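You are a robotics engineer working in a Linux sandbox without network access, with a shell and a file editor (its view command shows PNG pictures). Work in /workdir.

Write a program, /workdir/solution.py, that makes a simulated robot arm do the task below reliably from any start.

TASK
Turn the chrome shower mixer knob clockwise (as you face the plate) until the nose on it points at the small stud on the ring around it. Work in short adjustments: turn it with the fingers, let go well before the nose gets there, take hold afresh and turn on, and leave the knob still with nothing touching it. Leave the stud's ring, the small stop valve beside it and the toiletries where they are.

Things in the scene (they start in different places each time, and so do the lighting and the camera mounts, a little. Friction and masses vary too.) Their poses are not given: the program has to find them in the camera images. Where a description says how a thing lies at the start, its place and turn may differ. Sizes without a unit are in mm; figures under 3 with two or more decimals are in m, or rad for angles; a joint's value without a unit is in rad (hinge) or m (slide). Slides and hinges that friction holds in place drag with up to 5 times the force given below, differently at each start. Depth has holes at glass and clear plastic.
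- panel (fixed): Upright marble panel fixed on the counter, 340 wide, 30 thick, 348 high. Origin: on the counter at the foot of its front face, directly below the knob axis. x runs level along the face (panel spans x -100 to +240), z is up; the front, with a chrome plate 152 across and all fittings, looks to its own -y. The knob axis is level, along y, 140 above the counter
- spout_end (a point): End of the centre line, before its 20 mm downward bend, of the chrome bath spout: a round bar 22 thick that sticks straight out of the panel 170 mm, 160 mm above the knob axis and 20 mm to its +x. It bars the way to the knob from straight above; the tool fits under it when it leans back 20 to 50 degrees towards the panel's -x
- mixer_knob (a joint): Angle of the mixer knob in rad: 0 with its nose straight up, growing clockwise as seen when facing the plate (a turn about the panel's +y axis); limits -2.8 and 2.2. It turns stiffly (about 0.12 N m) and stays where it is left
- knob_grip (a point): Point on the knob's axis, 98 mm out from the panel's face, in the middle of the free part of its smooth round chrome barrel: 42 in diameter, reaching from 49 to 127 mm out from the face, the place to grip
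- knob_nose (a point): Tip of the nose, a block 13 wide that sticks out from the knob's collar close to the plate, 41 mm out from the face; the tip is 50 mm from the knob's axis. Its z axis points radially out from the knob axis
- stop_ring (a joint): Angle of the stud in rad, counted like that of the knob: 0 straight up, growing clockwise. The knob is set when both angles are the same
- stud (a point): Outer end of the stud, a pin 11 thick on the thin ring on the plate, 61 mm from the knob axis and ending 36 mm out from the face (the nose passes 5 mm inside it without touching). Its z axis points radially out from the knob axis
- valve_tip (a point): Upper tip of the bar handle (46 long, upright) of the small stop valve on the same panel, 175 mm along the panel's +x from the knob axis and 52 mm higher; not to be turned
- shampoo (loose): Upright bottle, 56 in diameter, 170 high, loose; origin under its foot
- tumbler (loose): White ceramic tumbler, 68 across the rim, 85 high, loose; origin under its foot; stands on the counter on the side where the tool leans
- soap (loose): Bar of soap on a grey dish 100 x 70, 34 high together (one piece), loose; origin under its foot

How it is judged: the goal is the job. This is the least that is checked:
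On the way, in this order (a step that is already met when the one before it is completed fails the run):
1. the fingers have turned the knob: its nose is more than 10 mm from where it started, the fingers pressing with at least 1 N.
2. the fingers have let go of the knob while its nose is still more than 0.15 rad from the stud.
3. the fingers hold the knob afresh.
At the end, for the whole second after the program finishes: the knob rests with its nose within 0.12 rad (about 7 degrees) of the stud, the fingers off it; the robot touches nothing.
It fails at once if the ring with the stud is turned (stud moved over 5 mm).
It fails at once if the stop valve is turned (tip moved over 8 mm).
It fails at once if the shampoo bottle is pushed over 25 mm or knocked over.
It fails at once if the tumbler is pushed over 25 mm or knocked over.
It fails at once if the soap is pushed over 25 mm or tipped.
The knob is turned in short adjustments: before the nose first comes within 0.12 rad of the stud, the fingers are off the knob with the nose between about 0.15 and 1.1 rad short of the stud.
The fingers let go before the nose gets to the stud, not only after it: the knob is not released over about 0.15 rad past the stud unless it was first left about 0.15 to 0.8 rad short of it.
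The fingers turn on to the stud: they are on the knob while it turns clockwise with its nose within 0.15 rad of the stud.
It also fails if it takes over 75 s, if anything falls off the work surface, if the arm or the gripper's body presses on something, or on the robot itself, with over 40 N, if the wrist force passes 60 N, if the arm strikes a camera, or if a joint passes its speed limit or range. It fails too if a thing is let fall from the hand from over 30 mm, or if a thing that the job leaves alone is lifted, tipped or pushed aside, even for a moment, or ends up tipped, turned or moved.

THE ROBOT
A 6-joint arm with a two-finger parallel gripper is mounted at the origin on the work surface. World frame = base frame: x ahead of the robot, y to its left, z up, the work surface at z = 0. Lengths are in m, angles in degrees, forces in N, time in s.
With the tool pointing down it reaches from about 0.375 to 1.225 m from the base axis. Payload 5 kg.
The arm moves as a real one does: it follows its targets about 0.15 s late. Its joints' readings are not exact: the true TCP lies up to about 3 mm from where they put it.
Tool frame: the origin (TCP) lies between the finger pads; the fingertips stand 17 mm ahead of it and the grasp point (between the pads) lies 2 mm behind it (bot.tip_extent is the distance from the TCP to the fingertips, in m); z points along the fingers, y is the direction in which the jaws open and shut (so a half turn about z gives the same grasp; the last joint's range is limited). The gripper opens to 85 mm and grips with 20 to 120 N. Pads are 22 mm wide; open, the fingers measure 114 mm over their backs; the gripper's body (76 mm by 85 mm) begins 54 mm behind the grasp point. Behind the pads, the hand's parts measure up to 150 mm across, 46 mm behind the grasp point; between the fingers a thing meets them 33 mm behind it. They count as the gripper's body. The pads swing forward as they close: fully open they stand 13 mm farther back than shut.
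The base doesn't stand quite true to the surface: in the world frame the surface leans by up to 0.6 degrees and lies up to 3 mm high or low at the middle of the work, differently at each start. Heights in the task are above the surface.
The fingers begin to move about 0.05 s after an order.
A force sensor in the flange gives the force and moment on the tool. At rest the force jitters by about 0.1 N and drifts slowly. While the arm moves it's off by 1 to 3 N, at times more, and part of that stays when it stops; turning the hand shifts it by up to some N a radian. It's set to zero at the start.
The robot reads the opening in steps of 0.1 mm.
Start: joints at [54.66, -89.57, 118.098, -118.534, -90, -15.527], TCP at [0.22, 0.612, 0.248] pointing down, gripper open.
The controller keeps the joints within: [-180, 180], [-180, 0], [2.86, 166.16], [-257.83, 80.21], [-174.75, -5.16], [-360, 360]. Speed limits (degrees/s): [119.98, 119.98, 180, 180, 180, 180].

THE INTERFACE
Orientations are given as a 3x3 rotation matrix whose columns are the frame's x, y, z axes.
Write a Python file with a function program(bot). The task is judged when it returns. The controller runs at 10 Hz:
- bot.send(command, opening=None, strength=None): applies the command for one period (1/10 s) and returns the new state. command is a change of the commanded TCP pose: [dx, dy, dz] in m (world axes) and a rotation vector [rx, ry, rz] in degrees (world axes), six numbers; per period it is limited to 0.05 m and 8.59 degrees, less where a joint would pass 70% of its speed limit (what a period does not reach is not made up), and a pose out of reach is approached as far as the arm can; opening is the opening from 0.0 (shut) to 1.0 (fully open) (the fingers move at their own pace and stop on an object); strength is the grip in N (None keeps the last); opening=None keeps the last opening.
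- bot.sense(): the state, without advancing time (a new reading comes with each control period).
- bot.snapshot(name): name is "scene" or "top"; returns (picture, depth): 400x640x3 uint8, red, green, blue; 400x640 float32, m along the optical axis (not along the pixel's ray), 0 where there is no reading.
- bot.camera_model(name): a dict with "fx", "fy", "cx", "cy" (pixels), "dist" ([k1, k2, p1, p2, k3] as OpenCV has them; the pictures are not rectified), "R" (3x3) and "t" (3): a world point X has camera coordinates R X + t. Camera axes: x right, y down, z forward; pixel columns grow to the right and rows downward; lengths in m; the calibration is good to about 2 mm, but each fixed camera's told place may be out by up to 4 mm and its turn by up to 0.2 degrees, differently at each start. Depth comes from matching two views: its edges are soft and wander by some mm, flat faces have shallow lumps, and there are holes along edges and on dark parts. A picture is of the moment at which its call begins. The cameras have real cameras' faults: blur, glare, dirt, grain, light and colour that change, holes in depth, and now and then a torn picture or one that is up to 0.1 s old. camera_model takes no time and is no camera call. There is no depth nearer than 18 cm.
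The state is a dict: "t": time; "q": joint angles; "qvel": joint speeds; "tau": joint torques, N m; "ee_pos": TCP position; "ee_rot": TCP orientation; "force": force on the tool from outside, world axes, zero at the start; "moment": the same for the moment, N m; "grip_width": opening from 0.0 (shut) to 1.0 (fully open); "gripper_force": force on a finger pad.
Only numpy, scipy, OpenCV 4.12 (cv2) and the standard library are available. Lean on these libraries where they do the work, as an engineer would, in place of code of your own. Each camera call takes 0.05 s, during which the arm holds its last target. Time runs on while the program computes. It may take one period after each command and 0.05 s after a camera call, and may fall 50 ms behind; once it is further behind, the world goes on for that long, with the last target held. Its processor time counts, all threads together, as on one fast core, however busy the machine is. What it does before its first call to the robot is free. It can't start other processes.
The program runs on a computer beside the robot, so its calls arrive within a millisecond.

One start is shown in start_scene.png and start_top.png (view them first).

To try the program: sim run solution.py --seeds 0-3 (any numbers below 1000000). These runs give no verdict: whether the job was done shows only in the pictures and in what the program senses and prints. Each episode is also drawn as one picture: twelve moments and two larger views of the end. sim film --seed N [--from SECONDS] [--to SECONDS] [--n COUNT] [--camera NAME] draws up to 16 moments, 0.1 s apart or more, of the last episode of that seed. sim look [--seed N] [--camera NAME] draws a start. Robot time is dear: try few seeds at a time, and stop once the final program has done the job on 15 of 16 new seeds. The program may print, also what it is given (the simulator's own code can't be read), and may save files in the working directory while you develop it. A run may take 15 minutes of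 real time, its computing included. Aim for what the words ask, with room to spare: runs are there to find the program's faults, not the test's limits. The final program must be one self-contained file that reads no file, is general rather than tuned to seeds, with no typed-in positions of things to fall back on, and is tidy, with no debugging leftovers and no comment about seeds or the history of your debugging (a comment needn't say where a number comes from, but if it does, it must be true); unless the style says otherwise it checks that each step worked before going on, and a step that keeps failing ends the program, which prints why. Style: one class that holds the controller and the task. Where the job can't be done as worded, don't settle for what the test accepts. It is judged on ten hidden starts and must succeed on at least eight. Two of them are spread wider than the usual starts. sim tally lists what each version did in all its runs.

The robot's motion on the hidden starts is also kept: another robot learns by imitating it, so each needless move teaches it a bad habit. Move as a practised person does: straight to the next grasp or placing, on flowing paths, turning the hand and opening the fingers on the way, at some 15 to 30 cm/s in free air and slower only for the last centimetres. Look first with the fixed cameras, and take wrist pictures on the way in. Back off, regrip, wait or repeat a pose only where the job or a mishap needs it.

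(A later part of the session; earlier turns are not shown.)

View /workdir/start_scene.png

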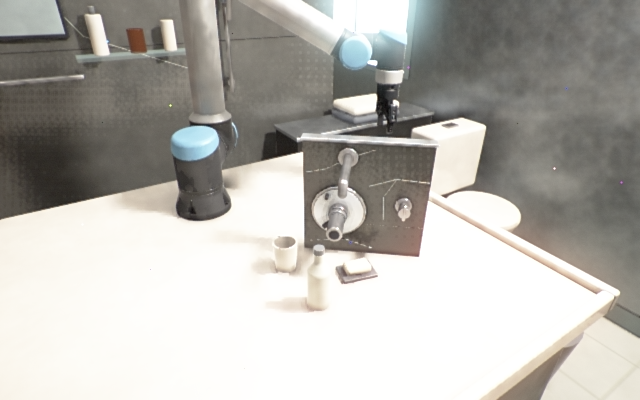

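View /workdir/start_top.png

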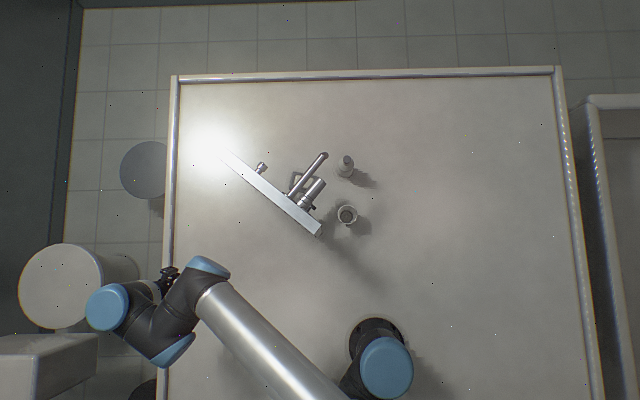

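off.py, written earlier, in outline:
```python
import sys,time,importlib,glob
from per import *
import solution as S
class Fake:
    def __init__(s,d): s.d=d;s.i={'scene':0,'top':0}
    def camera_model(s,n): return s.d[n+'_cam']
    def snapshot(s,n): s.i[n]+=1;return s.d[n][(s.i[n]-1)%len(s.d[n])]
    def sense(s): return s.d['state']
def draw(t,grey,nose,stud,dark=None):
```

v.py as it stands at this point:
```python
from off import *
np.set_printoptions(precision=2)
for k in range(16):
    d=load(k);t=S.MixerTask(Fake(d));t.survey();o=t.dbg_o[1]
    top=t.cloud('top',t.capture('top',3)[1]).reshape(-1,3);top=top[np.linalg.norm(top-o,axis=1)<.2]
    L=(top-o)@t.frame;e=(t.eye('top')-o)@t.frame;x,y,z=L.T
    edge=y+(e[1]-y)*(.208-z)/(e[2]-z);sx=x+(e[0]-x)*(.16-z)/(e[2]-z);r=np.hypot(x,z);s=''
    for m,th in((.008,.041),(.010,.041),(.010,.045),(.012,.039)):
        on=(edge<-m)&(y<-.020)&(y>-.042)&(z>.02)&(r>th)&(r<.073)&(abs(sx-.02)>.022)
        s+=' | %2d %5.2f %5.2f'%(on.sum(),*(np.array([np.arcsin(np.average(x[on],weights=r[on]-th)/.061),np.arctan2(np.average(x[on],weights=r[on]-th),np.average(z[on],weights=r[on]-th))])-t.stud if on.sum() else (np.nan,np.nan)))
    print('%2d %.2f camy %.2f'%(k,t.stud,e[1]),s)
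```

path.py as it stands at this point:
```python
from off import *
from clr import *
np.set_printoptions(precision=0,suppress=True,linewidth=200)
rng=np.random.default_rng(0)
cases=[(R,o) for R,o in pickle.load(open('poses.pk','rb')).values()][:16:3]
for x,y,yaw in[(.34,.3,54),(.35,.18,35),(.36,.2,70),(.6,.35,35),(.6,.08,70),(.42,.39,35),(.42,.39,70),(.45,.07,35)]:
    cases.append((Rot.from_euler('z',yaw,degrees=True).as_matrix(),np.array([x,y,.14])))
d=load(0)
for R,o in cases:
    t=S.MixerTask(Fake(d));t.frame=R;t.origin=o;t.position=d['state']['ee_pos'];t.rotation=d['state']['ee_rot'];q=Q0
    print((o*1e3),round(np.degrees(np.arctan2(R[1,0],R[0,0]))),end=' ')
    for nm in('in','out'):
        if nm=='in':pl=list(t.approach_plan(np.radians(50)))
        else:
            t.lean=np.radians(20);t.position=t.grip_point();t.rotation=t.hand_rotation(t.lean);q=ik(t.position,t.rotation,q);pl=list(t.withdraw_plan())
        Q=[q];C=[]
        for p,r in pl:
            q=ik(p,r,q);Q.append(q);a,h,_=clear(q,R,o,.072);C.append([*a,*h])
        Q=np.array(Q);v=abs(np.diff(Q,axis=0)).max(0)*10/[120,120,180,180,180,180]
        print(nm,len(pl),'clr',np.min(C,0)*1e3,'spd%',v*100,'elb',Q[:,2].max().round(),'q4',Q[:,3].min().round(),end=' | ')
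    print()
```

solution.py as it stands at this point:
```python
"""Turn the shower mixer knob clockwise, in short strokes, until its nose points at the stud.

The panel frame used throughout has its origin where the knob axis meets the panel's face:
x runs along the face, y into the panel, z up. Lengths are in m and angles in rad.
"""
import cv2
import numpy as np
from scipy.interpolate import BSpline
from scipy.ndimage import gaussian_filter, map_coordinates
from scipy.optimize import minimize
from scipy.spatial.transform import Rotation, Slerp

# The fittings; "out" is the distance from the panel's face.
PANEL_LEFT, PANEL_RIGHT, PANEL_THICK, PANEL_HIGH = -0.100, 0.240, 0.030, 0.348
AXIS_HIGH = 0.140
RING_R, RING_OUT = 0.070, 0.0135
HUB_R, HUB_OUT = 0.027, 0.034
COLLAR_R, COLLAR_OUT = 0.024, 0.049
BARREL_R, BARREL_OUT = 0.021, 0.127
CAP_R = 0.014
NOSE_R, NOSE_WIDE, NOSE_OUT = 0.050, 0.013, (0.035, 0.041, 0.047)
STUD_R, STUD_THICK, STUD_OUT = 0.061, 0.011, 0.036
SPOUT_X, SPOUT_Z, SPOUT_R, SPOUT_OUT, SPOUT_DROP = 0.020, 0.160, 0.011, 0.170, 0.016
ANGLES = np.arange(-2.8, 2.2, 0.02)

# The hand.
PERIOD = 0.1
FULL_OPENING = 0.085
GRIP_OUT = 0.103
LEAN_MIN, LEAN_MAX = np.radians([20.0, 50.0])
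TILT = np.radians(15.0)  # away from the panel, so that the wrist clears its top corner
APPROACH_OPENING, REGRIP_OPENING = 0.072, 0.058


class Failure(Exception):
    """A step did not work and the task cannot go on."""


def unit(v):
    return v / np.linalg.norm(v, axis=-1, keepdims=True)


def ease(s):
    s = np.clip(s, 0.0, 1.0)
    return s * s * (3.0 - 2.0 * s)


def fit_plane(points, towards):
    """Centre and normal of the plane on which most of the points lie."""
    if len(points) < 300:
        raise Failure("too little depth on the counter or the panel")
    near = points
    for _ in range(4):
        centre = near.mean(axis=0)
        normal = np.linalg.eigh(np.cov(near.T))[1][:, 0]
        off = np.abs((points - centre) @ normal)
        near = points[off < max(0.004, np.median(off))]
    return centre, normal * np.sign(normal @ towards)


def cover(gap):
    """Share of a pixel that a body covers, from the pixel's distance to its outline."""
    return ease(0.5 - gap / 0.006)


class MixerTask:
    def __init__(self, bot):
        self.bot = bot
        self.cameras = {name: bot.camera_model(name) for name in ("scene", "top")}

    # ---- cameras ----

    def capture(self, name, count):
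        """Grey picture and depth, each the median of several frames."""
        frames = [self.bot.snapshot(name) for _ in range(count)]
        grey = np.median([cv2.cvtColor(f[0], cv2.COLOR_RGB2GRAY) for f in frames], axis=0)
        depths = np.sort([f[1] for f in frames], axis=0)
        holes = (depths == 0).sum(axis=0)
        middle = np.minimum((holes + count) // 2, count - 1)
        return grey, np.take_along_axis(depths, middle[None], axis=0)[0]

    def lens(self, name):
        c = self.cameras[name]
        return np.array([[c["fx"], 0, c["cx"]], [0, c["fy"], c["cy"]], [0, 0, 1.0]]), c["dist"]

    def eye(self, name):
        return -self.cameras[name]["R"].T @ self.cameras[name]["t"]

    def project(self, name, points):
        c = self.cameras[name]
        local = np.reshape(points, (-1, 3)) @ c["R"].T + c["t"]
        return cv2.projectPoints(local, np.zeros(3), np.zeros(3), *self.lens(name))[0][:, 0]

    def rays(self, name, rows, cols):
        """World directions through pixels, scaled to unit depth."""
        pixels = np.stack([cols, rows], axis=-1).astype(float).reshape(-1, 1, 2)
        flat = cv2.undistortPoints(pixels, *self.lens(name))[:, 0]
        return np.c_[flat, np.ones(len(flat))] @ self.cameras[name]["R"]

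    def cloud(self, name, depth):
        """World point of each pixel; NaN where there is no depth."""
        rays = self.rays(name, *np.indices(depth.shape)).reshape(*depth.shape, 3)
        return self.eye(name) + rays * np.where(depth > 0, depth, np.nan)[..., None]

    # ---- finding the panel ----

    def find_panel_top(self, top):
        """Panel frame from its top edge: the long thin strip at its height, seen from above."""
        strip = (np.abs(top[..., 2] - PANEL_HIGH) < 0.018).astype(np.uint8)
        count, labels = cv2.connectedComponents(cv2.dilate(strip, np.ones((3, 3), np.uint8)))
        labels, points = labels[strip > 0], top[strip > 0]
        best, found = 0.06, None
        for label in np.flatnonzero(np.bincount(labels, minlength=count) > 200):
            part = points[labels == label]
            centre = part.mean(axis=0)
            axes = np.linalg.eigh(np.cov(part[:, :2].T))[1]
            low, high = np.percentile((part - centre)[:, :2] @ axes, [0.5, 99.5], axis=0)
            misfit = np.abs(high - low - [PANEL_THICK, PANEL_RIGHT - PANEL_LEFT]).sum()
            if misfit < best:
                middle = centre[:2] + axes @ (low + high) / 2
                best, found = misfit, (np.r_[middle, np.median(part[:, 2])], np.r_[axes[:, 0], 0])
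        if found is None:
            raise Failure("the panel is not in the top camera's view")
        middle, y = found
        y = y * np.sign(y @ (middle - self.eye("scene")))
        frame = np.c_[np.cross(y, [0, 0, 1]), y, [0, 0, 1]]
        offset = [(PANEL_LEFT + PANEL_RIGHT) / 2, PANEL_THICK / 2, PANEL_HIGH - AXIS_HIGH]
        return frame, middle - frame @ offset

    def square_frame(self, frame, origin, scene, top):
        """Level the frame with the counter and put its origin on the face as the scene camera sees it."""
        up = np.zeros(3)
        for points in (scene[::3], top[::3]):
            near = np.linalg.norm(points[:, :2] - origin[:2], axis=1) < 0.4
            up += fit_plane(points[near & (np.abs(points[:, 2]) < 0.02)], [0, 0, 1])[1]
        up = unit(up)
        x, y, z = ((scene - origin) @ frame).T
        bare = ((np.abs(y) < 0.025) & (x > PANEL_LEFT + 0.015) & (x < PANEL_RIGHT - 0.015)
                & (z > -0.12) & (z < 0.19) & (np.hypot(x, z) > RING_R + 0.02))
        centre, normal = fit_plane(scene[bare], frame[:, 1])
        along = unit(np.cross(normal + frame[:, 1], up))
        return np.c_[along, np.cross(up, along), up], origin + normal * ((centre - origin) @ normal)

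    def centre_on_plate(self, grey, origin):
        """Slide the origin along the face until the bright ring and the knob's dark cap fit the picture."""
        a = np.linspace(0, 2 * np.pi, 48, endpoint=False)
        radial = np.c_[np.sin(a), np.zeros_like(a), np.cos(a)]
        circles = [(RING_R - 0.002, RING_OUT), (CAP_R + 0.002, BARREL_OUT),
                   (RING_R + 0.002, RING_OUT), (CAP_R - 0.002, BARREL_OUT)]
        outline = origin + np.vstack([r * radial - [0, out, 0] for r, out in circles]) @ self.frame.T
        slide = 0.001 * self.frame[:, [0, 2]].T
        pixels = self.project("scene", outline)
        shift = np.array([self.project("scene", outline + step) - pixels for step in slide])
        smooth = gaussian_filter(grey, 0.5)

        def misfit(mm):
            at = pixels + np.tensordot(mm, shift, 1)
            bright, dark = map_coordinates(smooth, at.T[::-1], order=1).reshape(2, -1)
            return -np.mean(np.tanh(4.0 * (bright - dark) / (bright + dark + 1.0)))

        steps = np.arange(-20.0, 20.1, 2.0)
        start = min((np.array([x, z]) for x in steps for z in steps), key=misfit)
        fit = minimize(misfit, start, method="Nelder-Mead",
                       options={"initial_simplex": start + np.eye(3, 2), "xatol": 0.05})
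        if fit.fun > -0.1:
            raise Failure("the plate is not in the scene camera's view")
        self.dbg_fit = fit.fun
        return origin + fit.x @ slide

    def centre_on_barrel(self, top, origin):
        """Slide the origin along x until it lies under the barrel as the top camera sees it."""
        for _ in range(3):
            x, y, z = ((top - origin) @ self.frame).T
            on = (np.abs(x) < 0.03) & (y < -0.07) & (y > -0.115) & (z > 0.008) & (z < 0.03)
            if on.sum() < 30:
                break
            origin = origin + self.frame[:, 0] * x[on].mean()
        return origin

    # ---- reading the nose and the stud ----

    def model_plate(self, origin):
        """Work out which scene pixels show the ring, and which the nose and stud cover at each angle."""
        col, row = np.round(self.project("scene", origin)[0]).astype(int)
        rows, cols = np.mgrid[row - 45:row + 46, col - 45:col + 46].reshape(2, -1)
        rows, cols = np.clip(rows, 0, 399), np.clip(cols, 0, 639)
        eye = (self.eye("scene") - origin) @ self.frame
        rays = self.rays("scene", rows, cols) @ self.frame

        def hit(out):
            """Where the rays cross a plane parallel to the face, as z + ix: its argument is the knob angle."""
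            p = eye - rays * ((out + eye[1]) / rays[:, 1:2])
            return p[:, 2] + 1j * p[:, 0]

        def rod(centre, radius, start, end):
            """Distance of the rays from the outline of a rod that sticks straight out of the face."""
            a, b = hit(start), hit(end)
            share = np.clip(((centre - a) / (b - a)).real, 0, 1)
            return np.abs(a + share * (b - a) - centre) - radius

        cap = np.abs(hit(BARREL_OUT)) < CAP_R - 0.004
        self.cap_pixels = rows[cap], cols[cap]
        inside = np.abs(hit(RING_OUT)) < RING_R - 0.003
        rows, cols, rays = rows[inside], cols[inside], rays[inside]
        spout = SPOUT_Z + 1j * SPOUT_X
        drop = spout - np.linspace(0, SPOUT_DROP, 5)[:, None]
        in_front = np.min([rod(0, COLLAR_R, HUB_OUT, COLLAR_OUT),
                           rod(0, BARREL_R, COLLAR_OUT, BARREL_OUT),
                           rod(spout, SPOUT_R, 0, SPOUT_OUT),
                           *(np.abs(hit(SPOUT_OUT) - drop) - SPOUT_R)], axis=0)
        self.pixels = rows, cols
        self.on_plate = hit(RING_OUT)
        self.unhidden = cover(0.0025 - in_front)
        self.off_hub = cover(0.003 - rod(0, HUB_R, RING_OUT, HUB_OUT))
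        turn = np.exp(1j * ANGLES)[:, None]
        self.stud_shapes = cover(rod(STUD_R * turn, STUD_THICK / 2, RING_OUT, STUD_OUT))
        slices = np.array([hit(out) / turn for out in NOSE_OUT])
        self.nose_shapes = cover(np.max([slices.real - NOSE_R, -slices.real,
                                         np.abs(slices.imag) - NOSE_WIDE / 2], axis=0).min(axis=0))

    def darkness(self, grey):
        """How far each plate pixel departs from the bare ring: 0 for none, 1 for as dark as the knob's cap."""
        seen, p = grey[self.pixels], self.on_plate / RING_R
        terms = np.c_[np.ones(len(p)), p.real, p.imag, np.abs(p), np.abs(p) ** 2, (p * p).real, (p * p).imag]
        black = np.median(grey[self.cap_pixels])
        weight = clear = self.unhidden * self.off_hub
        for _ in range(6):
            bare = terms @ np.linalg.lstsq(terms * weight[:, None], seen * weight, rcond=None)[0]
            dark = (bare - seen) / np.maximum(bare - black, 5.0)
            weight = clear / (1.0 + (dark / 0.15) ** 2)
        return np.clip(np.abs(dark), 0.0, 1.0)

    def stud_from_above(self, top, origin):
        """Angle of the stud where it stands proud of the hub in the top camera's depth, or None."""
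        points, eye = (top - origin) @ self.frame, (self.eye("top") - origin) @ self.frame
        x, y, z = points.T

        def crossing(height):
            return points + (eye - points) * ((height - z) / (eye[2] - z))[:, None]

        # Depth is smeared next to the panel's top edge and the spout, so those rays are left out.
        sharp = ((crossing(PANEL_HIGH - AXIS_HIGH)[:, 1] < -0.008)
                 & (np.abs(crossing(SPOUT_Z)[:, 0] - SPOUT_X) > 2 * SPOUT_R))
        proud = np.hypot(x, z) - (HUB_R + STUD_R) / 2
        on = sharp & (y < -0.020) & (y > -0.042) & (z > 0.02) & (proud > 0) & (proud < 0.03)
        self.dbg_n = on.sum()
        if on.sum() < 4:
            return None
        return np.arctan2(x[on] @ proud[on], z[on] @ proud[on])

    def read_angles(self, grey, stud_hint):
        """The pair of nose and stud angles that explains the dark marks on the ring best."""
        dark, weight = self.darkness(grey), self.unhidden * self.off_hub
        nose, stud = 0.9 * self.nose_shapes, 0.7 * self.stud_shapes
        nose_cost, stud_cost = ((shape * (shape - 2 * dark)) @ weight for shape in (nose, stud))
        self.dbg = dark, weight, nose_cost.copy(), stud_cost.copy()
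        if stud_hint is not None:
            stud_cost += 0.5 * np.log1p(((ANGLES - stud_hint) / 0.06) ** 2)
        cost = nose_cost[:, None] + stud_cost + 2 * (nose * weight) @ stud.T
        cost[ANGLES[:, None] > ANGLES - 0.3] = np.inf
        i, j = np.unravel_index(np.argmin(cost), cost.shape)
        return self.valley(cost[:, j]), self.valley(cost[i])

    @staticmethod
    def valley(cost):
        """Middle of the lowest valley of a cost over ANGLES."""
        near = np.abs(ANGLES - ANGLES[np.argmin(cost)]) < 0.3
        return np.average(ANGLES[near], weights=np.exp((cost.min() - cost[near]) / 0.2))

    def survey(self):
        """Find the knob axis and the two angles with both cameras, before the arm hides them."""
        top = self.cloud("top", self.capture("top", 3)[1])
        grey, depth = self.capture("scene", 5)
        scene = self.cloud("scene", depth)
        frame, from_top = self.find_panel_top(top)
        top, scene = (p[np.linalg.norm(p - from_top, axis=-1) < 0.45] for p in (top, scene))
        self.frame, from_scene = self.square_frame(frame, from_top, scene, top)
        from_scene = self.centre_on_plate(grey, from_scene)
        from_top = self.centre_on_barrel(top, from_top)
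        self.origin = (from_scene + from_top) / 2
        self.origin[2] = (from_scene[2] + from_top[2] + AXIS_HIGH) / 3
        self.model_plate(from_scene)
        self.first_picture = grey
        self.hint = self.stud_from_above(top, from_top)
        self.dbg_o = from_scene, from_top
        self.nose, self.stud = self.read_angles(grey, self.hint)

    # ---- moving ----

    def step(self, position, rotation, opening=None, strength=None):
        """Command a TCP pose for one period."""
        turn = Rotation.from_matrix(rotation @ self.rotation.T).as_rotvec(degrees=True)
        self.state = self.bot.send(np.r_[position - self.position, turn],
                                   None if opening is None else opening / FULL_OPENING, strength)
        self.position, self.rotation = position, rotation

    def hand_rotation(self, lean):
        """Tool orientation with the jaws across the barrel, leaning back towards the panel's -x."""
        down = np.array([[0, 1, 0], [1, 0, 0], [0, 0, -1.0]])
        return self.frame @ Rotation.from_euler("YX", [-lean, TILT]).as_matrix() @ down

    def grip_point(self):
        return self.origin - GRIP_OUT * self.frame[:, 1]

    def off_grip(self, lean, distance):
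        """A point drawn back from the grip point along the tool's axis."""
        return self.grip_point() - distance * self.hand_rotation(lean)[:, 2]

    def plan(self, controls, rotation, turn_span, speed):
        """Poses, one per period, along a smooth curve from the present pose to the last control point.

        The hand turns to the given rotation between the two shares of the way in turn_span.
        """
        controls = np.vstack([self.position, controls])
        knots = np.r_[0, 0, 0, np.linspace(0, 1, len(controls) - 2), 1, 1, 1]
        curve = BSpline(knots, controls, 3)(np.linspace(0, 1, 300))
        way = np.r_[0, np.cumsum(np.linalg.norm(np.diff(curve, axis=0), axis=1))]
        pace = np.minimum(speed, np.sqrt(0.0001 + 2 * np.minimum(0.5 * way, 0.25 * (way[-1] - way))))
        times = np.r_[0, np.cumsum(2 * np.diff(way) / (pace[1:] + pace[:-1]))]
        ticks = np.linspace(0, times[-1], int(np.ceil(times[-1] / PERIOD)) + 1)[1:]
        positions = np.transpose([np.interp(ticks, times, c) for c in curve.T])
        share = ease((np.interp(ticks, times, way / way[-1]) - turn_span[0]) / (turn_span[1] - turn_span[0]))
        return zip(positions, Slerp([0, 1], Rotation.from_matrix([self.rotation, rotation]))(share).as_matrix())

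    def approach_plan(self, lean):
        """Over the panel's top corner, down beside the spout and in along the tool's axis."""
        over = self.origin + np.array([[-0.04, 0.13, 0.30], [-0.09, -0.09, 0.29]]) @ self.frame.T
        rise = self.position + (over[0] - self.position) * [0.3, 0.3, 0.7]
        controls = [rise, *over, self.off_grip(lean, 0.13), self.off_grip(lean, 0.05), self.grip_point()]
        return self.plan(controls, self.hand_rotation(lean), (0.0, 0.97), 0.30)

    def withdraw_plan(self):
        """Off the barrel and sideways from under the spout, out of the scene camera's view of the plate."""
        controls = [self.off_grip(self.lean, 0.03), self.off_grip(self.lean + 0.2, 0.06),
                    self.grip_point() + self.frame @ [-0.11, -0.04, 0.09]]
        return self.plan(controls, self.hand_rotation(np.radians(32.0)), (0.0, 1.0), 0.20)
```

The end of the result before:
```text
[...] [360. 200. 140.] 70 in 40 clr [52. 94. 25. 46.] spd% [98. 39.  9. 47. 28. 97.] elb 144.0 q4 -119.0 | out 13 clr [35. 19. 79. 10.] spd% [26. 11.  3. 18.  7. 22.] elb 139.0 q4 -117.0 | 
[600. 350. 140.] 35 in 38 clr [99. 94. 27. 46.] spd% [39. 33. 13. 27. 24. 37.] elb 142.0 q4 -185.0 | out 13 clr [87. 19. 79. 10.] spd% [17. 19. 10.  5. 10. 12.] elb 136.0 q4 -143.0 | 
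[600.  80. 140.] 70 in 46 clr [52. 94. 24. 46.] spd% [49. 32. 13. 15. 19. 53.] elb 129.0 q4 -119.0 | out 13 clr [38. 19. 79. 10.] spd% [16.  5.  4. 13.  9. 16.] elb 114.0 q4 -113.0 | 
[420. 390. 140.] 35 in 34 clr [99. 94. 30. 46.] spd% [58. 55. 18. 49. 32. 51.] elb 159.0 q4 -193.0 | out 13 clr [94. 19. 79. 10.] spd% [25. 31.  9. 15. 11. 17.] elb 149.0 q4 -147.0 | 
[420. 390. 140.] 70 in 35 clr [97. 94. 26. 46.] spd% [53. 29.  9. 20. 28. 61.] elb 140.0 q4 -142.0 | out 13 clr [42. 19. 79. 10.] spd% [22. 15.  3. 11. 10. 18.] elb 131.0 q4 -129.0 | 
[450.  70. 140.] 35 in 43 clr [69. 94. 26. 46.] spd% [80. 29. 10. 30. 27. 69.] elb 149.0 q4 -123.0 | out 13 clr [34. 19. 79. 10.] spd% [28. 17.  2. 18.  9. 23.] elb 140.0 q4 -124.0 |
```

```bash
cd /workdir; python3 - <<'E'
s=open('solution.py').read()
a=s.index('    def grip_point')
s=s[:a]+'''    def hand_pose(self, lean, back=0.0):
        """The pose that holds the barrel at a lean, or one drawn back from it along the tool's axis."""
        rotation = self.hand_rotation(lean)
        return self.origin - GRIP_OUT * self.frame[:, 1] - back * rotation[:, 2], rotation

    def plan(self, controls, speed):
        """Poses, one per period, along a smooth curve from the present pose to the last control pose."""
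        points, rotations = zip((self.position, self.rotation), *controls)
        turns = Rotation.from_matrix(np.array(rotations) @ self.rotation.T).as_rotvec()
        knots = np.r_[0, 0, 0, np.linspace(0, 1, len(points) - 2), 1, 1, 1]
        curve = BSpline(knots, np.c_[points, turns], 3)(np.linspace(0, 1, 300))
        moves = np.diff(curve, axis=0)
        lengths = np.maximum(np.linalg.norm(moves[:, :3], axis=1), 0.3 * np.linalg.norm(moves[:, 3:], axis=1))
        way = np.r_[0, np.cumsum(lengths)]
        pace = np.minimum(speed, np.sqrt(0.0001 + np.minimum(1.2 * way, 0.5 * (way[-1] - way))))
        times = np.r_[0, np.cumsum(2 * lengths / (pace[1:] + pace[:-1]))]
        ticks = np.linspace(0, times[-1], int(np.ceil(times[-1] / PERIOD)) + 1)[1:]
        poses = make_interp_spline(times, curve, k=1)(ticks)
        return zip(poses[:, :3], Rotation.from_rotvec(poses[:, 3:]).as_matrix() @ self.rotation)

    def approach_plan(self, lean):
        """Over the panel's top corner, down beside the spout and in along the tool's axis."""
        behind, ahead = self.origin + np.array([[-0.04, 0.13, 0.30], [-0.08, -0.10, 0.29]]) @ self.frame.T
        rise = self.position + (behind - self.position) * [0.3, 0.3, 0.7]
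        upright = self.hand_rotation(0.0)
        early, late = Slerp([0, 1], Rotation.from_matrix([self.rotation, upright]))([0.25, 0.75]).as_matrix()
        controls = [(rise, early), (behind, late), (ahead, self.hand_rotation(np.radians(10.0))),
                    self.hand_pose(np.radians(35.0), 0.14), self.hand_pose(lean, 0.05), self.hand_pose(lean)]
        return self.plan(controls, 0.30)

    def withdraw_plan(self):
        """Off the barrel and sideways from under the spout, out of the scene camera's view of the plate."""
        aside = self.hand_pose(0.0)[0] + self.frame @ [-0.11, -0.04, 0.09]
        rotation = self.hand_rotation(np.radians(32.0))
        controls = [self.hand_pose(self.lean + 0.1, 0.02), (self.hand_pose(np.radians(42.0), 0.06)[0], rotation),
                    (aside, rotation)]
        return self.plan(controls, 0.20)
'''
s=s.replace("import BSpline","import BSpline, make_interp_spline")
open('solution.py','w').write(s)
E
sed -i 's/t.position=t.grip_point();t.rotation=t.hand_rotation(t.lean)/t.position,t.rotation=t.hand_pose(t.lean)/' path.py; python3 path.py
```

```text
[442. 229. 146.] 39 in 38 clr [99. 94. 53. 28.] spd% [39. 22. 21. 29. 22. 44.] elb 154.0 q4 -147.0 | out 13 clr [52. 21. 78. 17.] spd% [27. 24.  5. 22. 13. 21.] elb 144.0 q4 -131.0 | 
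[465. 211. 145.] 41 in 39 clr [99. 94. 52. 29.] spd% [37. 21. 20. 26. 22. 42.] elb 150.0 q4 -144.0 | out 13 clr [48. 21. 78. 17.] spd% [25. 21.  5. 19. 13. 20.] elb 141.0 q4 -130.0 | 
[552.  95. 142.] 49 in 44 clr [72. 94. 52. 29.] spd% [34. 21. 15. 18. 21. 38.] elb 134.0 q4 -125.0 | out 13 clr [32. 21. 78. 17.] spd% [20. 11.  2. 14. 13. 18.] elb 127.0 q4 -122.0 | 
[461. 184. 143.] 45 in 40 clr [86. 94. 52. 29.] spd% [39. 23. 18. 21. 21. 44.] elb 148.0 q4 -134.0 | out 13 clr [39. 21. 78. 17.] spd% [25. 18.  4. 19. 13. 21.] elb 139.0 q4 -127.0 | 
[492. 256. 141.] 43 in 38 clr [99. 94. 53. 28.] spd% [34. 22. 20. 30. 22. 42.] elb 148.0 q4 -155.0 | out 13 clr [55. 21. 78. 17.] spd% [23. 20.  6. 17. 13. 18.] elb 139.0 q4 -133.0 | 
[502. 275. 137.] 40 in 38 clr [99. 94. 53. 29.] spd% [33. 26. 20. 36. 21. 41.] elb 149.0 q4 -166.0 | out 13 clr [63. 21. 78. 17.] spd% [22. 21.  7. 16. 13. 17.] elb 141.0 q4 -138.0 | 
[340. 300. 140.] 54 in 36 clr [89. 94. 52. 29.] spd% [45. 26. 20. 25. 21. 54.] elb 156.0 q4 -134.0 | out 13 clr [44. 21. 78. 17.] spd% [31. 26.  4. 25. 13. 25.] elb 147.0 q4 -128.0 | 
[350. 180. 140.] 35 in 39 clr [66. 94. 53. 29.] spd% [54. 26. 19. 21. 18. 51.] elb 160.0 q4 -119.0 | out 13 clr [39. 21. 78. 17.] spd% [39. 31.  4. 34. 12. 32.] elb 151.0 q4 -121.0 | 
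[360. 200. 140.] 70 in 39 clr [52. 94. 52. 28.] spd% [47. 26. 15. 18. 19. 58.] elb 144.0 q4 -119.0 | out 13 clr [33. 21. 78. 17.] spd% [25. 11.  4. 19. 11. 22.] elb 139.0 q4 -117.0 | 
[600. 350. 140.] 35 in 38 clr [99. 94. 53. 29.] spd% [27. 28. 22. 46. 18. 35.] elb 140.0 q4 -185.0 | out 13 clr [88. 21. 78. 17.] spd% [16. 19. 10. 10. 11. 10.] elb 136.0 q4 -147.0 | 
[600.  80. 140.] 70 in 45 clr [52. 94. 52. 28.] spd% [33. 22. 11. 12. 20. 41.] elb 121.0 q4 -119.0 | out 13 clr [37. 21. 78. 17.] spd% [16.  4.  5. 13. 12. 16.] elb 114.0 q4 -113.0 | 
[420. 390. 140.] 35 in 34 clr [99. 94. 53. 29.] spd% [37. 44. 24. 54. 19. 46.] elb 158.0 q4 -193.0 | out 13 clr [95. 21. 78. 17.] spd% [22. 31.  9. 21. 11. 16.] elb 150.0 q4 -148.0 | 
[420. 390. 140.] 70 in 36 clr [97. 94. 52. 29.] spd% [32. 20. 17. 24. 22. 52.] elb 140.0 q4 -142.0 | out 13 clr [42. 21. 78. 17.] spd% [21. 15.  5. 14. 13. 17.] elb 132.0 q4 -129.0 | 
[450.  70. 140.] 35 in 43 clr [69. 94. 53. 29.] spd% [43. 24. 17. 17. 20. 42.] elb 149.0 q4 -123.0 | out 13 clr [33. 21. 78. 17.] spd% [27. 17.  3. 20. 12. 23.] elb 141.0 q4 -124.0 |
```

```bash
cd /workdir; cat > exp1.txt <<'E'

def program(bot):
    import pickle
    np.set_printoptions(precision=2,suppress=True,linewidth=200)
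    t=MixerTask(bot);t.state=bot.sense();t.position=t.state['ee_pos'].copy();t.rotation=t.state['ee_rot'].copy()
    t.survey();print(t.nose,t.stud,bot.sense()['t'])
    lean=LEAN_MAX
    def log(tag):
        s=t.state;R=t.rotation
        print(tag,'%.1f'%s['t'],'F',s['force']@R,'My %.2f'%((s['moment']+np.cross(-.1555*R[:,2],s['force']))@t.frame[:,1]),'w %.1f g %.1f'%(s['grip_width']*85,s['gripper_force']),'err',1e3*(s['ee_pos']-t.position)@R,'%.1f'%np.degrees(Rotation.from_matrix(s['ee_rot']@R.T).as_rotvec()@t.frame[:,1]),'o',1e3*(t.origin-o0)@t.frame)
    o0=t.origin.copy()
    for p,r in t.approach_plan(lean): t.step(p,r,APPROACH_OPENING,20)
    for i in range(4): t.step(p,r);log('at')
    f0=t.state['force'].copy()
    def comply(g):
        y=t.rotation[:,1];t.origin=t.origin+y*np.clip(g*((t.state['force']-f0)@y),-.001,.001)
    for i in range(8): t.step(p,r,0,20);log('close')
    for i in range(8): comply(2e-5);t.step(*t.hand_pose(lean));log('comply')
    for i in range(3): comply(2e-5);t.step(*t.hand_pose(lean),0,60);log('firm')
    pics=[]
    for s in range(3):
        for i in range(13): comply(2e-5);t.lean=LEAN_MAX+(LEAN_MIN-LEAN_MAX)*ease((i+1)/10);t.step(*t.hand_pose(t.lean));log('turn')
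        for i in range(4): t.step(*t.hand_pose(t.lean),REGRIP_OPENING);log('open')
        pics.append((t.capture('scene',3),t.capture('top',1)))
        if s==2:break
        for i in range(11): t.lean=LEAN_MIN+(LEAN_MAX-LEAN_MIN)*ease((i+1)/8);t.step(*t.hand_pose(t.lean))
        log('back')
        pics.append((t.capture('scene',3),t.capture('top',1)))
        for i in range(5): comply(2e-5);t.step(*t.hand_pose(t.lean),0,60);log('close')
    for p,r in t.withdraw_plan(): t.step(p,r)
    for i in range(3): t.step(p,r)
    log('out')
    pics.append((t.capture('scene',5),t.capture('top',3)))
    t.bot=None
    pickle.dump((t.__dict__,pics),open('/workdir/exp1.pk','wb'))
E
cat solution.py exp1.txt > dev.py; sim run dev.py --seeds 13
```

```text
seed 13: ran (19.55 s, 0.15 s of it while the program computed)
  peaks (forces smoothed over 0.04 s; joint_speed as a share of its limit): {'wrist_N': 29.34, 'joint_speed': 0.43}
  printed:
    -1.831102821897181 -0.7016515020093577 0.55
    at 4.8 F [-5.45 -7.17 -1.43] My 0.51 w 72.0 g 0.0 err [ 0.07 -0.03 -1.77] 0.0 o [0. 0. 0.]
    at 4.8 F [-5.97 -6.34 -1.32] My 0.62 w 72.0 g 0.0 err [ 0.06 -0.04 -0.47] 0.0 o [0. 0. 0.]
    at 5.0 F [-6.19 -6.49 -1.59] My 0.60 w 72.0 g 0.0 err [ 0.03 -0.02 -0.11] 0.0 o [0. 0. 0.]
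    at 5.0 F [-6.04 -6.38 -1.76] My 0.61 w 72.0 g 0.0 err [ 0.    0.   -0.03] 0.0 o [0. 0. 0.]
    close 5.2 F [-6.26 -6.39 -1.47] My 0.61 w 66.2 g 0.0 err [-0.  0. -0.] 0.0 o [0. 0. 0.]
    close 5.2 F [-5.94 -6.45 -1.43] My 0.61 w 51.7 g 0.0 err [-0.01  0.   -0.01] 0.0 o [0. 0. 0.]
    close 5.3 F [ -2.15 -13.56 -13.7 ] My 1.63 w 41.2 g 25.4 err [-0.03 -0.34 -0.09] 0.1 o [0. 0. 0.]
    close 5.5 F [ -3.03 -13.3  -11.36] My 1.58 w 41.2 g 25.2 err [-0.03 -0.34 -0.12] 0.1 o [0. 0. 0.]
    close 5.5 F [ -3.09 -13.24 -11.31] My 1.59 w 41.2 g 25.1 err [-0.03 -0.34 -0.12] 0.0 o [0. 0. 0.]
    close 5.7 F [ -3.14 -13.21 -11.29] My 1.60 w 41.2 g 25.1 err [-0.03 -0.34 -0.12] 0.0 o [0. 0. 0.]
    close 5.8 F [ -3.12 -13.18 -11.39] My 1.58 w 41.2 g 25.1 err [-0.03 -0.33 -0.12] 0.0 o [0. 0. 0.]
    close 5.8 F [ -2.98 -13.13 -11.31] My 1.60 w 41.2 g 25.1 err [-0.03 -0.34 -0.12] 0.0 o [0. 0. 0.]
    comply 6.0 F [ -2.86 -12.9  -11.34] My 1.55 w 41.2 g 25.1 err [-0.03 -0.21 -0.12] 0.0 o [-0.09  0.   -0.1 ]
    comply 6.0 F [ -2.57 -11.79 -11.88] My 1.48 w 41.2 g 25.2 err [-0.08 -0.13 -0.17] 0.0 o [-0.17  0.   -0.2 ]
    comply 6.2 F [ -1.77 -10.48 -12.19] My 1.34 w 41.2 g 25.2 err [-0.09 -0.06 -0.18] 0.0 o [-0.24  0.   -0.29]
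    comply 6.2 F [ -0.97  -8.93 -12.29] My 1.19 w 41.2 g 25.2 err [-0.09 -0.02 -0.18] 0.0 o [-0.29  0.   -0.35]
    comply 6.3 F [ -0.79  -7.85 -12.25] My 1.06 w 41.2 g 25.2 err [-0.09  0.   -0.16] 0.0 o [-0.33  0.   -0.39]
    comply 6.5 F [ -0.6   -6.84 -12.17] My 1.01 w 41.2 g 25.2 err [-0.09  0.02 -0.18] 0.0 o [-0.34  0.   -0.41]
    comply 6.5 F [ -0.45  -6.55 -11.96] My 0.94 w 41.2 g 25.2 err [-0.1   0.02 -0.17] 0.0 o [-0.35  0.   -0.42]
    comply 6.7 F [ -0.4   -6.23 -12.  ] My 0.94 w 41.2 g 25.2 err [-0.09  0.03 -0.17] 0.0 o [-0.35  0.   -0.42]
    firm 6.8 F [  5.03  -6.56 -20.68] My 0.93 w 40.4 g 64.0 err [-0.13  0.02 -0.27] 0.0 o [-0.35  0.   -0.42]
    firm 6.8 F [  4.86  -6.81 -20.25] My 0.89 w 40.4 g 64.0 err [-0.14  0.02 -0.29] 0.0 o [-0.35  0.   -0.42]
    firm 7.0 F [  4.85  -6.63 -20.15] My 0.91 w 40.4 g 64.0 err [-0.14  0.02 -0.29] 0.0 o [-0.36  0.   -0.43]
    turn 7.0 F [  4.57  -6.49 -20.35] My 0.60 w 40.4 g 63.8 err [-0.08  0.03 -0.23] -0.7 o [-0.36  0.   -0.43]
    turn 7.2 F [  4.77  -6.58 -20.95] My -0.11 w 40.4 g 63.9 err [-0.09  0.03 -0.22] -2.4 o [-0.36  0.   -0.43]
    turn 7.2 F [  5.89  -7.8  -23.69] My -0.31 w 40.4 g 64.1 err [-0.09 -0.01 -0.19] -4.0 o [-0.37  0.   -0.44]
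    turn 7.3 F [  5.46  -9.74 -25.75] My -0.28 w 40.4 g 64.5 err [-0.12 -0.02 -0.16] -5.3 o [-0.39  0.   -0.46]
    turn 7.5 F [  6.18 -11.35 -26.98] My -0.12 w 40.4 g 64.7 err [-0.14  0.   -0.12] -6.1 o [-0.44  0.   -0.5 ]
    turn 7.5 F [  5.51 -12.79 -26.76] My 0.01 w 40.4 g 64.7 err [-0.15  0.04 -0.1 ] -6.4 o [-0.52  0.   -0.56]
    turn 7.7 F [  4.66 -12.75 -23.99] My 0.19 w 40.4 g 64.4 err [-0.19  0.11 -0.13] -6.1 o [-0.64  0.   -0.63]
    turn 7.8 F [  1.78 -12.13 -20.34] My 0.24 w 40.4 g 63.9 err [-0.22  0.18 -0.19] -5.4 o [-0.76  0.   -0.69]
    turn 7.8 F [ -0.14 -10.76 -14.61] My 0.20 w 40.4 g 63.4 err [-0.22  0.23 -0.25] -4.1 o [-0.88  0.   -0.74]
    turn 8.0 F [ -2.98  -8.35 -10.1 ] My 0.25 w 40.4 g 62.9 err [-0.23  0.29 -0.31] -2.3 o [-0.98  0.   -0.77]
    turn 8.1 F [-4.73 -7.12 -8.05] My 0.04 w 40.4 g 62.5 err [-0.24  0.3  -0.34] -0.8 o [-1.03  0.   -0.79]
    turn 8.2 F [-4.77 -5.23 -7.38] My -0.13 w 40.4 g 62.3 err [-0.25  0.3  -0.36] -0.3 o [-1.06  0.   -0.8 ]
    turn 8.2 F [-5.55 -4.18 -6.43] My -0.34 w 40.4 g 62.2 err [-0.28  0.28 -0.38] -0.1 o [-1.05  0.   -0.8 ]
    open 8.3 F [-5.99 -3.43 -1.21] My 0.19 w 46.3 g 0.0 err [-0.07  0.1  -0.1 ] -0.0 o [-1.05  0.   -0.8 ]
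    open 8.4 F [-6.55 -3.25 -1.4 ] My 0.22 w 57.8 g 0.0 err [-0.    0.03 -0.01] -0.0 o [-1.05  0.   -0.8 ]
    open 8.6 F [-6.63 -3.17 -1.34] My 0.24 w 58.0 g 0.0 err [-0.01  0.03 -0.01] -0.0 o [-1.05  0.   -0.8 ]
    open 8.7 F [-6.5  -3.15 -1.29] My 0.23 w 58.0 g 0.0 err [ 0.01  0.01 -0.  ] -0.0 o [-1.05  0.   -0.8 ]
    back 9.9 F [-6.09 -6.   -1.46] My 0.68 w 58.0 g 0.0 err [ 0.   -0.09  0.02] 0.1 o [-1.05  0.   -0.8 ]
    close 10.2 F [-5.99 -6.03 -1.5 ] My 0.69 w 52.1 g 0.0 err [-0.01  0.    0.  ] 0.0 o [-1.04  0.   -0.8 ]
    close 10.3 F [ 14.56   3.48 -27.28] My -0.83 w 40.5 g 61.6 err [-0.26  0.57 -0.24] -0.1 o [-1.04  0.   -0.79]
    close 10.4 F [  9.16   2.39 -20.07] My -0.68 w 40.5 g 60.6 err [-0.16  0.37 -0.27] -0.1 o [-0.91  0.   -0.64]
    close 10.6 F [  8.23   0.81 -19.07] My -0.52 w 40.5 g 60.4 err [-0.1   0.25 -0.23] -0.0 o [-0.8  0.  -0.5]
    close 10.7 F [  6.95  -1.38 -18.82] My -0.29 w 40.5 g 60.4 err [-0.11  0.17 -0.25] -0.0 o [-0.71  0.   -0.39]
    turn 10.8 F [  6.08  -3.96 -19.35] My -0.30 w 40.5 g 60.5 err [-0.08  0.08 -0.23] -0.8 o [-0.64  0.   -0.32]
    turn 10.8 F [  5.46  -4.84 -20.01] My -0.31 w 40.5 g 60.6 err [-0.09  0.03 -0.22] -2.4 o [-0.61  0.   -0.28]
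    turn 10.9 F [  5.53  -5.74 -22.04] My -0.24 w 40.5 g 60.9 err [-0.09 -0.02 -0.19] -4.0 o [-0.59  0.   -0.26]
    turn 11.1 F [  6.33  -9.21 -24.44] My -0.31 w 40.5 g 61.2 err [-0.11 -0.05 -0.15] -5.3 o [-0.58  0.   -0.25]
    turn 11.2 F [  6.01 -11.65 -25.77] My -0.23 w 40.5 g 61.4 err [-0.14 -0.01 -0.11] -6.1 o [-0.63  0.   -0.29]
    turn 11.2 F [  5.87 -12.34 -26.1 ] My -0.02 w 40.5 g 61.4 err [-0.15  0.05 -0.09] -6.4 o [-0.72  0.   -0.35]
    turn 11.3 F [  4.35 -12.63 -23.53] My 0.07 w 40.5 g 61.1 err [-0.18  0.14 -0.13] -6.1 o [-0.83  0.   -0.41]
    turn 11.4 F [  2.58 -11.34 -18.82] My 0.16 w 40.5 g 60.7 err [-0.21  0.21 -0.2 ] -5.4 o [-0.95  0.   -0.47]
    turn 11.6 F [ -0.45 -10.1  -13.96] My 0.10 w 40.4 g 60.2 err [-0.23  0.26 -0.27] -4.1 o [-1.05  0.   -0.52]
    turn 11.7 F [-2.96 -8.77 -9.28] My -0.03 w 40.4 g 59.8 err [-0.23  0.32 -0.32] -2.3 o [-1.13  0.   -0.55]
    turn 11.8 F [-4.39 -6.49 -7.3 ] My -0.07 w 40.4 g 59.5 err [-0.25  0.35 -0.36] -0.8 o [-1.19  0.   -0.57]
    turn 11.8 F [-5.21 -4.85 -7.03] My -0.26 w 40.4 g 59.6 err [-0.25  0.34 -0.36] -0.3 o [-1.21  0.   -0.58]
    turn 11.9 F [-6.11 -3.43 -6.24] My -0.37 w 40.4 g 59.6 err [-0.28  0.32 -0.4 ] -0.1 o [-1.19  0.   -0.57]
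    open 12.1 F [-6.97 -3.97 -0.73] My 0.11 w 46.3 g 0.0 err [-0.07  0.11 -0.12] -0.0 o [-1.19  0.   -0.57]
    open 12.2 F [-6.61 -3.98 -0.55] My 0.12 w 57.8 g 0.0 err [-0.01  0.03 -0.02] -0.0 o [-1.19  0.   -0.57]
    open 12.2 F [-6.74 -3.56 -0.65] My 0.16 w 58.0 g 0.0 err [-0.    0.02 -0.01] -0.0 o [-1.19  0.   -0.57]
    open 12.3 F [-6.7  -3.57 -0.43] My 0.17 w 58.0 g 0.0 err [-0.    0.   -0.01] -0.0 o [-1.19  0.   -0.57]
    back 13.7 F [-5.9  -6.27 -1.88] My 0.64 w 58.0 g 0.0 err [-0.01 -0.09  0.01] 0.1 o [-1.19  0.   -0.57]
    close 13.9 F [-5.55 -6.63 -1.57] My 0.59 w 52.1 g 0.0 err [-0.01  0.    0.  ] 0.0 o [-1.19  0.   -0.57]
    close 14.1 F [ 13.29   2.65 -26.91] My -0.66 w 40.4 g 61.6 err [-0.23  0.52 -0.23] -0.1 o [-1.2   0.   -0.57]
    close 14.2 F [  8.11   1.49 -19.61] My -0.59 w 40.4 g 60.6 err [-0.14  0.34 -0.26] -0.0 o [-1.08  0.   -0.44]
    close 14.2 F [  7.03   0.17 -18.58] My -0.42 w 40.4 g 60.5 err [-0.09  0.25 -0.22] -0.0 o [-0.98  0.   -0.32]
    close 14.3 F [  6.28  -1.8  -18.16] My -0.25 w 40.4 g 60.4 err [-0.1   0.15 -0.24] -0.0 o [-0.89  0.   -0.22]
    turn 14.4 F [  5.41  -4.   -18.57] My -0.27 w 40.4 g 60.5 err [-0.08  0.07 -0.22] -0.8 o [-0.84  0.   -0.15]
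    turn 14.6 F [  4.5   -5.45 -18.97] My -0.38 w 40.4 g 60.6 err [-0.08  0.03 -0.2 ] -2.4 o [-0.8  -0.   -0.11]
    turn 14.7 F [  4.9   -7.17 -21.34] My -0.49 w 40.4 g 60.9 err [-0.09  0.   -0.17] -4.0 o [-0.79 -0.   -0.1 ]
    turn 14.8 F [  5.98  -8.76 -24.59] My -0.39 w 40.4 g 61.2 err [-0.1   0.   -0.14] -5.3 o [-0.8   0.   -0.11]
    turn 14.8 F [  6.   -10.49 -25.52] My -0.31 w 40.4 g 61.4 err [-0.12  0.03 -0.11] -6.1 o [-0.84 -0.   -0.14]
    turn 14.9 F [  6.53 -11.29 -25.88] My -0.17 w 40.4 g 61.4 err [-0.14  0.09 -0.1 ] -6.4 o [-0.91  0.   -0.19]
    turn 15.1 F [  5.09 -11.26 -23.27] My -0.04 w 40.4 g 61.2 err [-0.18  0.16 -0.13] -6.2 o [-1.   -0.   -0.24]
    turn 15.2 F [  3.19 -10.46 -19.03] My 0.00 w 40.4 g 60.7 err [-0.21  0.24 -0.21] -5.4 o [-1.1  -0.   -0.29]
    turn 15.2 F [  0.43  -8.06 -13.91] My 0.13 w 40.4 g 60.2 err [-0.21  0.29 -0.27] -4.1 o [-1.18 -0.   -0.33]
    turn 15.3 F [ -1.96  -7.26 -10.35] My 0.01 w 40.4 g 59.9 err [-0.23  0.31 -0.32] -2.3 o [-1.23 -0.   -0.34]
    turn 15.4 F [-3.87 -5.75 -8.  ] My -0.03 w 40.4 g 59.6 err [-0.22  0.34 -0.36] -0.8 o [-1.26 -0.   -0.35]
    turn 15.6 F [-3.9  -5.   -7.45] My -0.25 w 40.4 g 59.5 err [-0.23  0.32 -0.37] -0.3 o [-1.26 -0.   -0.36]
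    turn 15.7 F [-4.73 -4.33 -6.47] My -0.43 w 40.4 g 59.6 err [-0.26  0.31 -0.39] -0.1 o [-1.25 -0.   -0.35]
    open 15.8 F [-6.47 -3.51 -0.2 ] My 0.18 w 46.3 g 0.0 err [-0.06  0.11 -0.12] -0.0 o [-1.25 -0.   -0.35]
    open 15.8 F [-6.55 -3.31 -0.41] My 0.20 w 57.8 g 0.0 err [-0.    0.03 -0.01] -0.0 o [-1.25 -0.   -0.35]
    open 15.9 F [-6.21 -3.34 -0.4 ] My 0.19 w 58.0 g 0.0 err [0.   0.01 0.  ] -0.0 o [-1.25 -0.   -0.35]
    open 16.1 F [-6.18 -3.27 -0.53] My 0.22 w 58.0 g 0.0 err [ 0.    0.02 -0.01] -0.0 o [-1.25 -0.   -0.35]
    out 17.9 F [-5.86 -5.27 -1.  ] My 0.31 w 58.0 g 0.0 err [-0.05  0.08  0.1 ] -0.0 o [-1.25 -0.   -0.35]
seed 13 drawn, picture: /workdir/pics/film_17_13.png
1 run
```

```bash
cd /workdir; cat > v.py <<'E'
from off import *
dd,pics=pickle.load(open('exp1.pk','rb'));t=S.MixerTask.__new__(S.MixerTask);t.__dict__=dd
A=[];B=[]
for i,((g,_),(gt,dt)) in enumerate(pics):
    n=t.nose+np.radians(30)*(i//2+1 if i<5 else 3)
    r,c=t.pixels;r0,c0=int(r.mean())-34,int(c.mean())-34
    a=draw(t,g,n,t.stud);im=g[r0:r0+68,c0:c0+68];im=np.clip(im/np.percentile(im,90)*210,0,255).astype(np.uint8)
    im=cv2.cvtColor(cv2.resize(im,None,fx=5,fy=5,interpolation=cv2.INTER_CUBIC),cv2.COLOR_GRAY2BGR)
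    x,y=t.project('top',t.origin)[0].astype(int)
    b=cv2.cvtColor(cv2.resize(gt[y-60:y+60,x-40:x+80].astype(np.uint8),(340,340)),cv2.COLOR_GRAY2BGR)
    A.append(np.vstack([a,im,b]))
cv2.imwrite('pics/z.png',np.hstack(A))
E
python3 v.py
```

View /workdir/pics/film_17_13.png

View /workdir/pics/z.png

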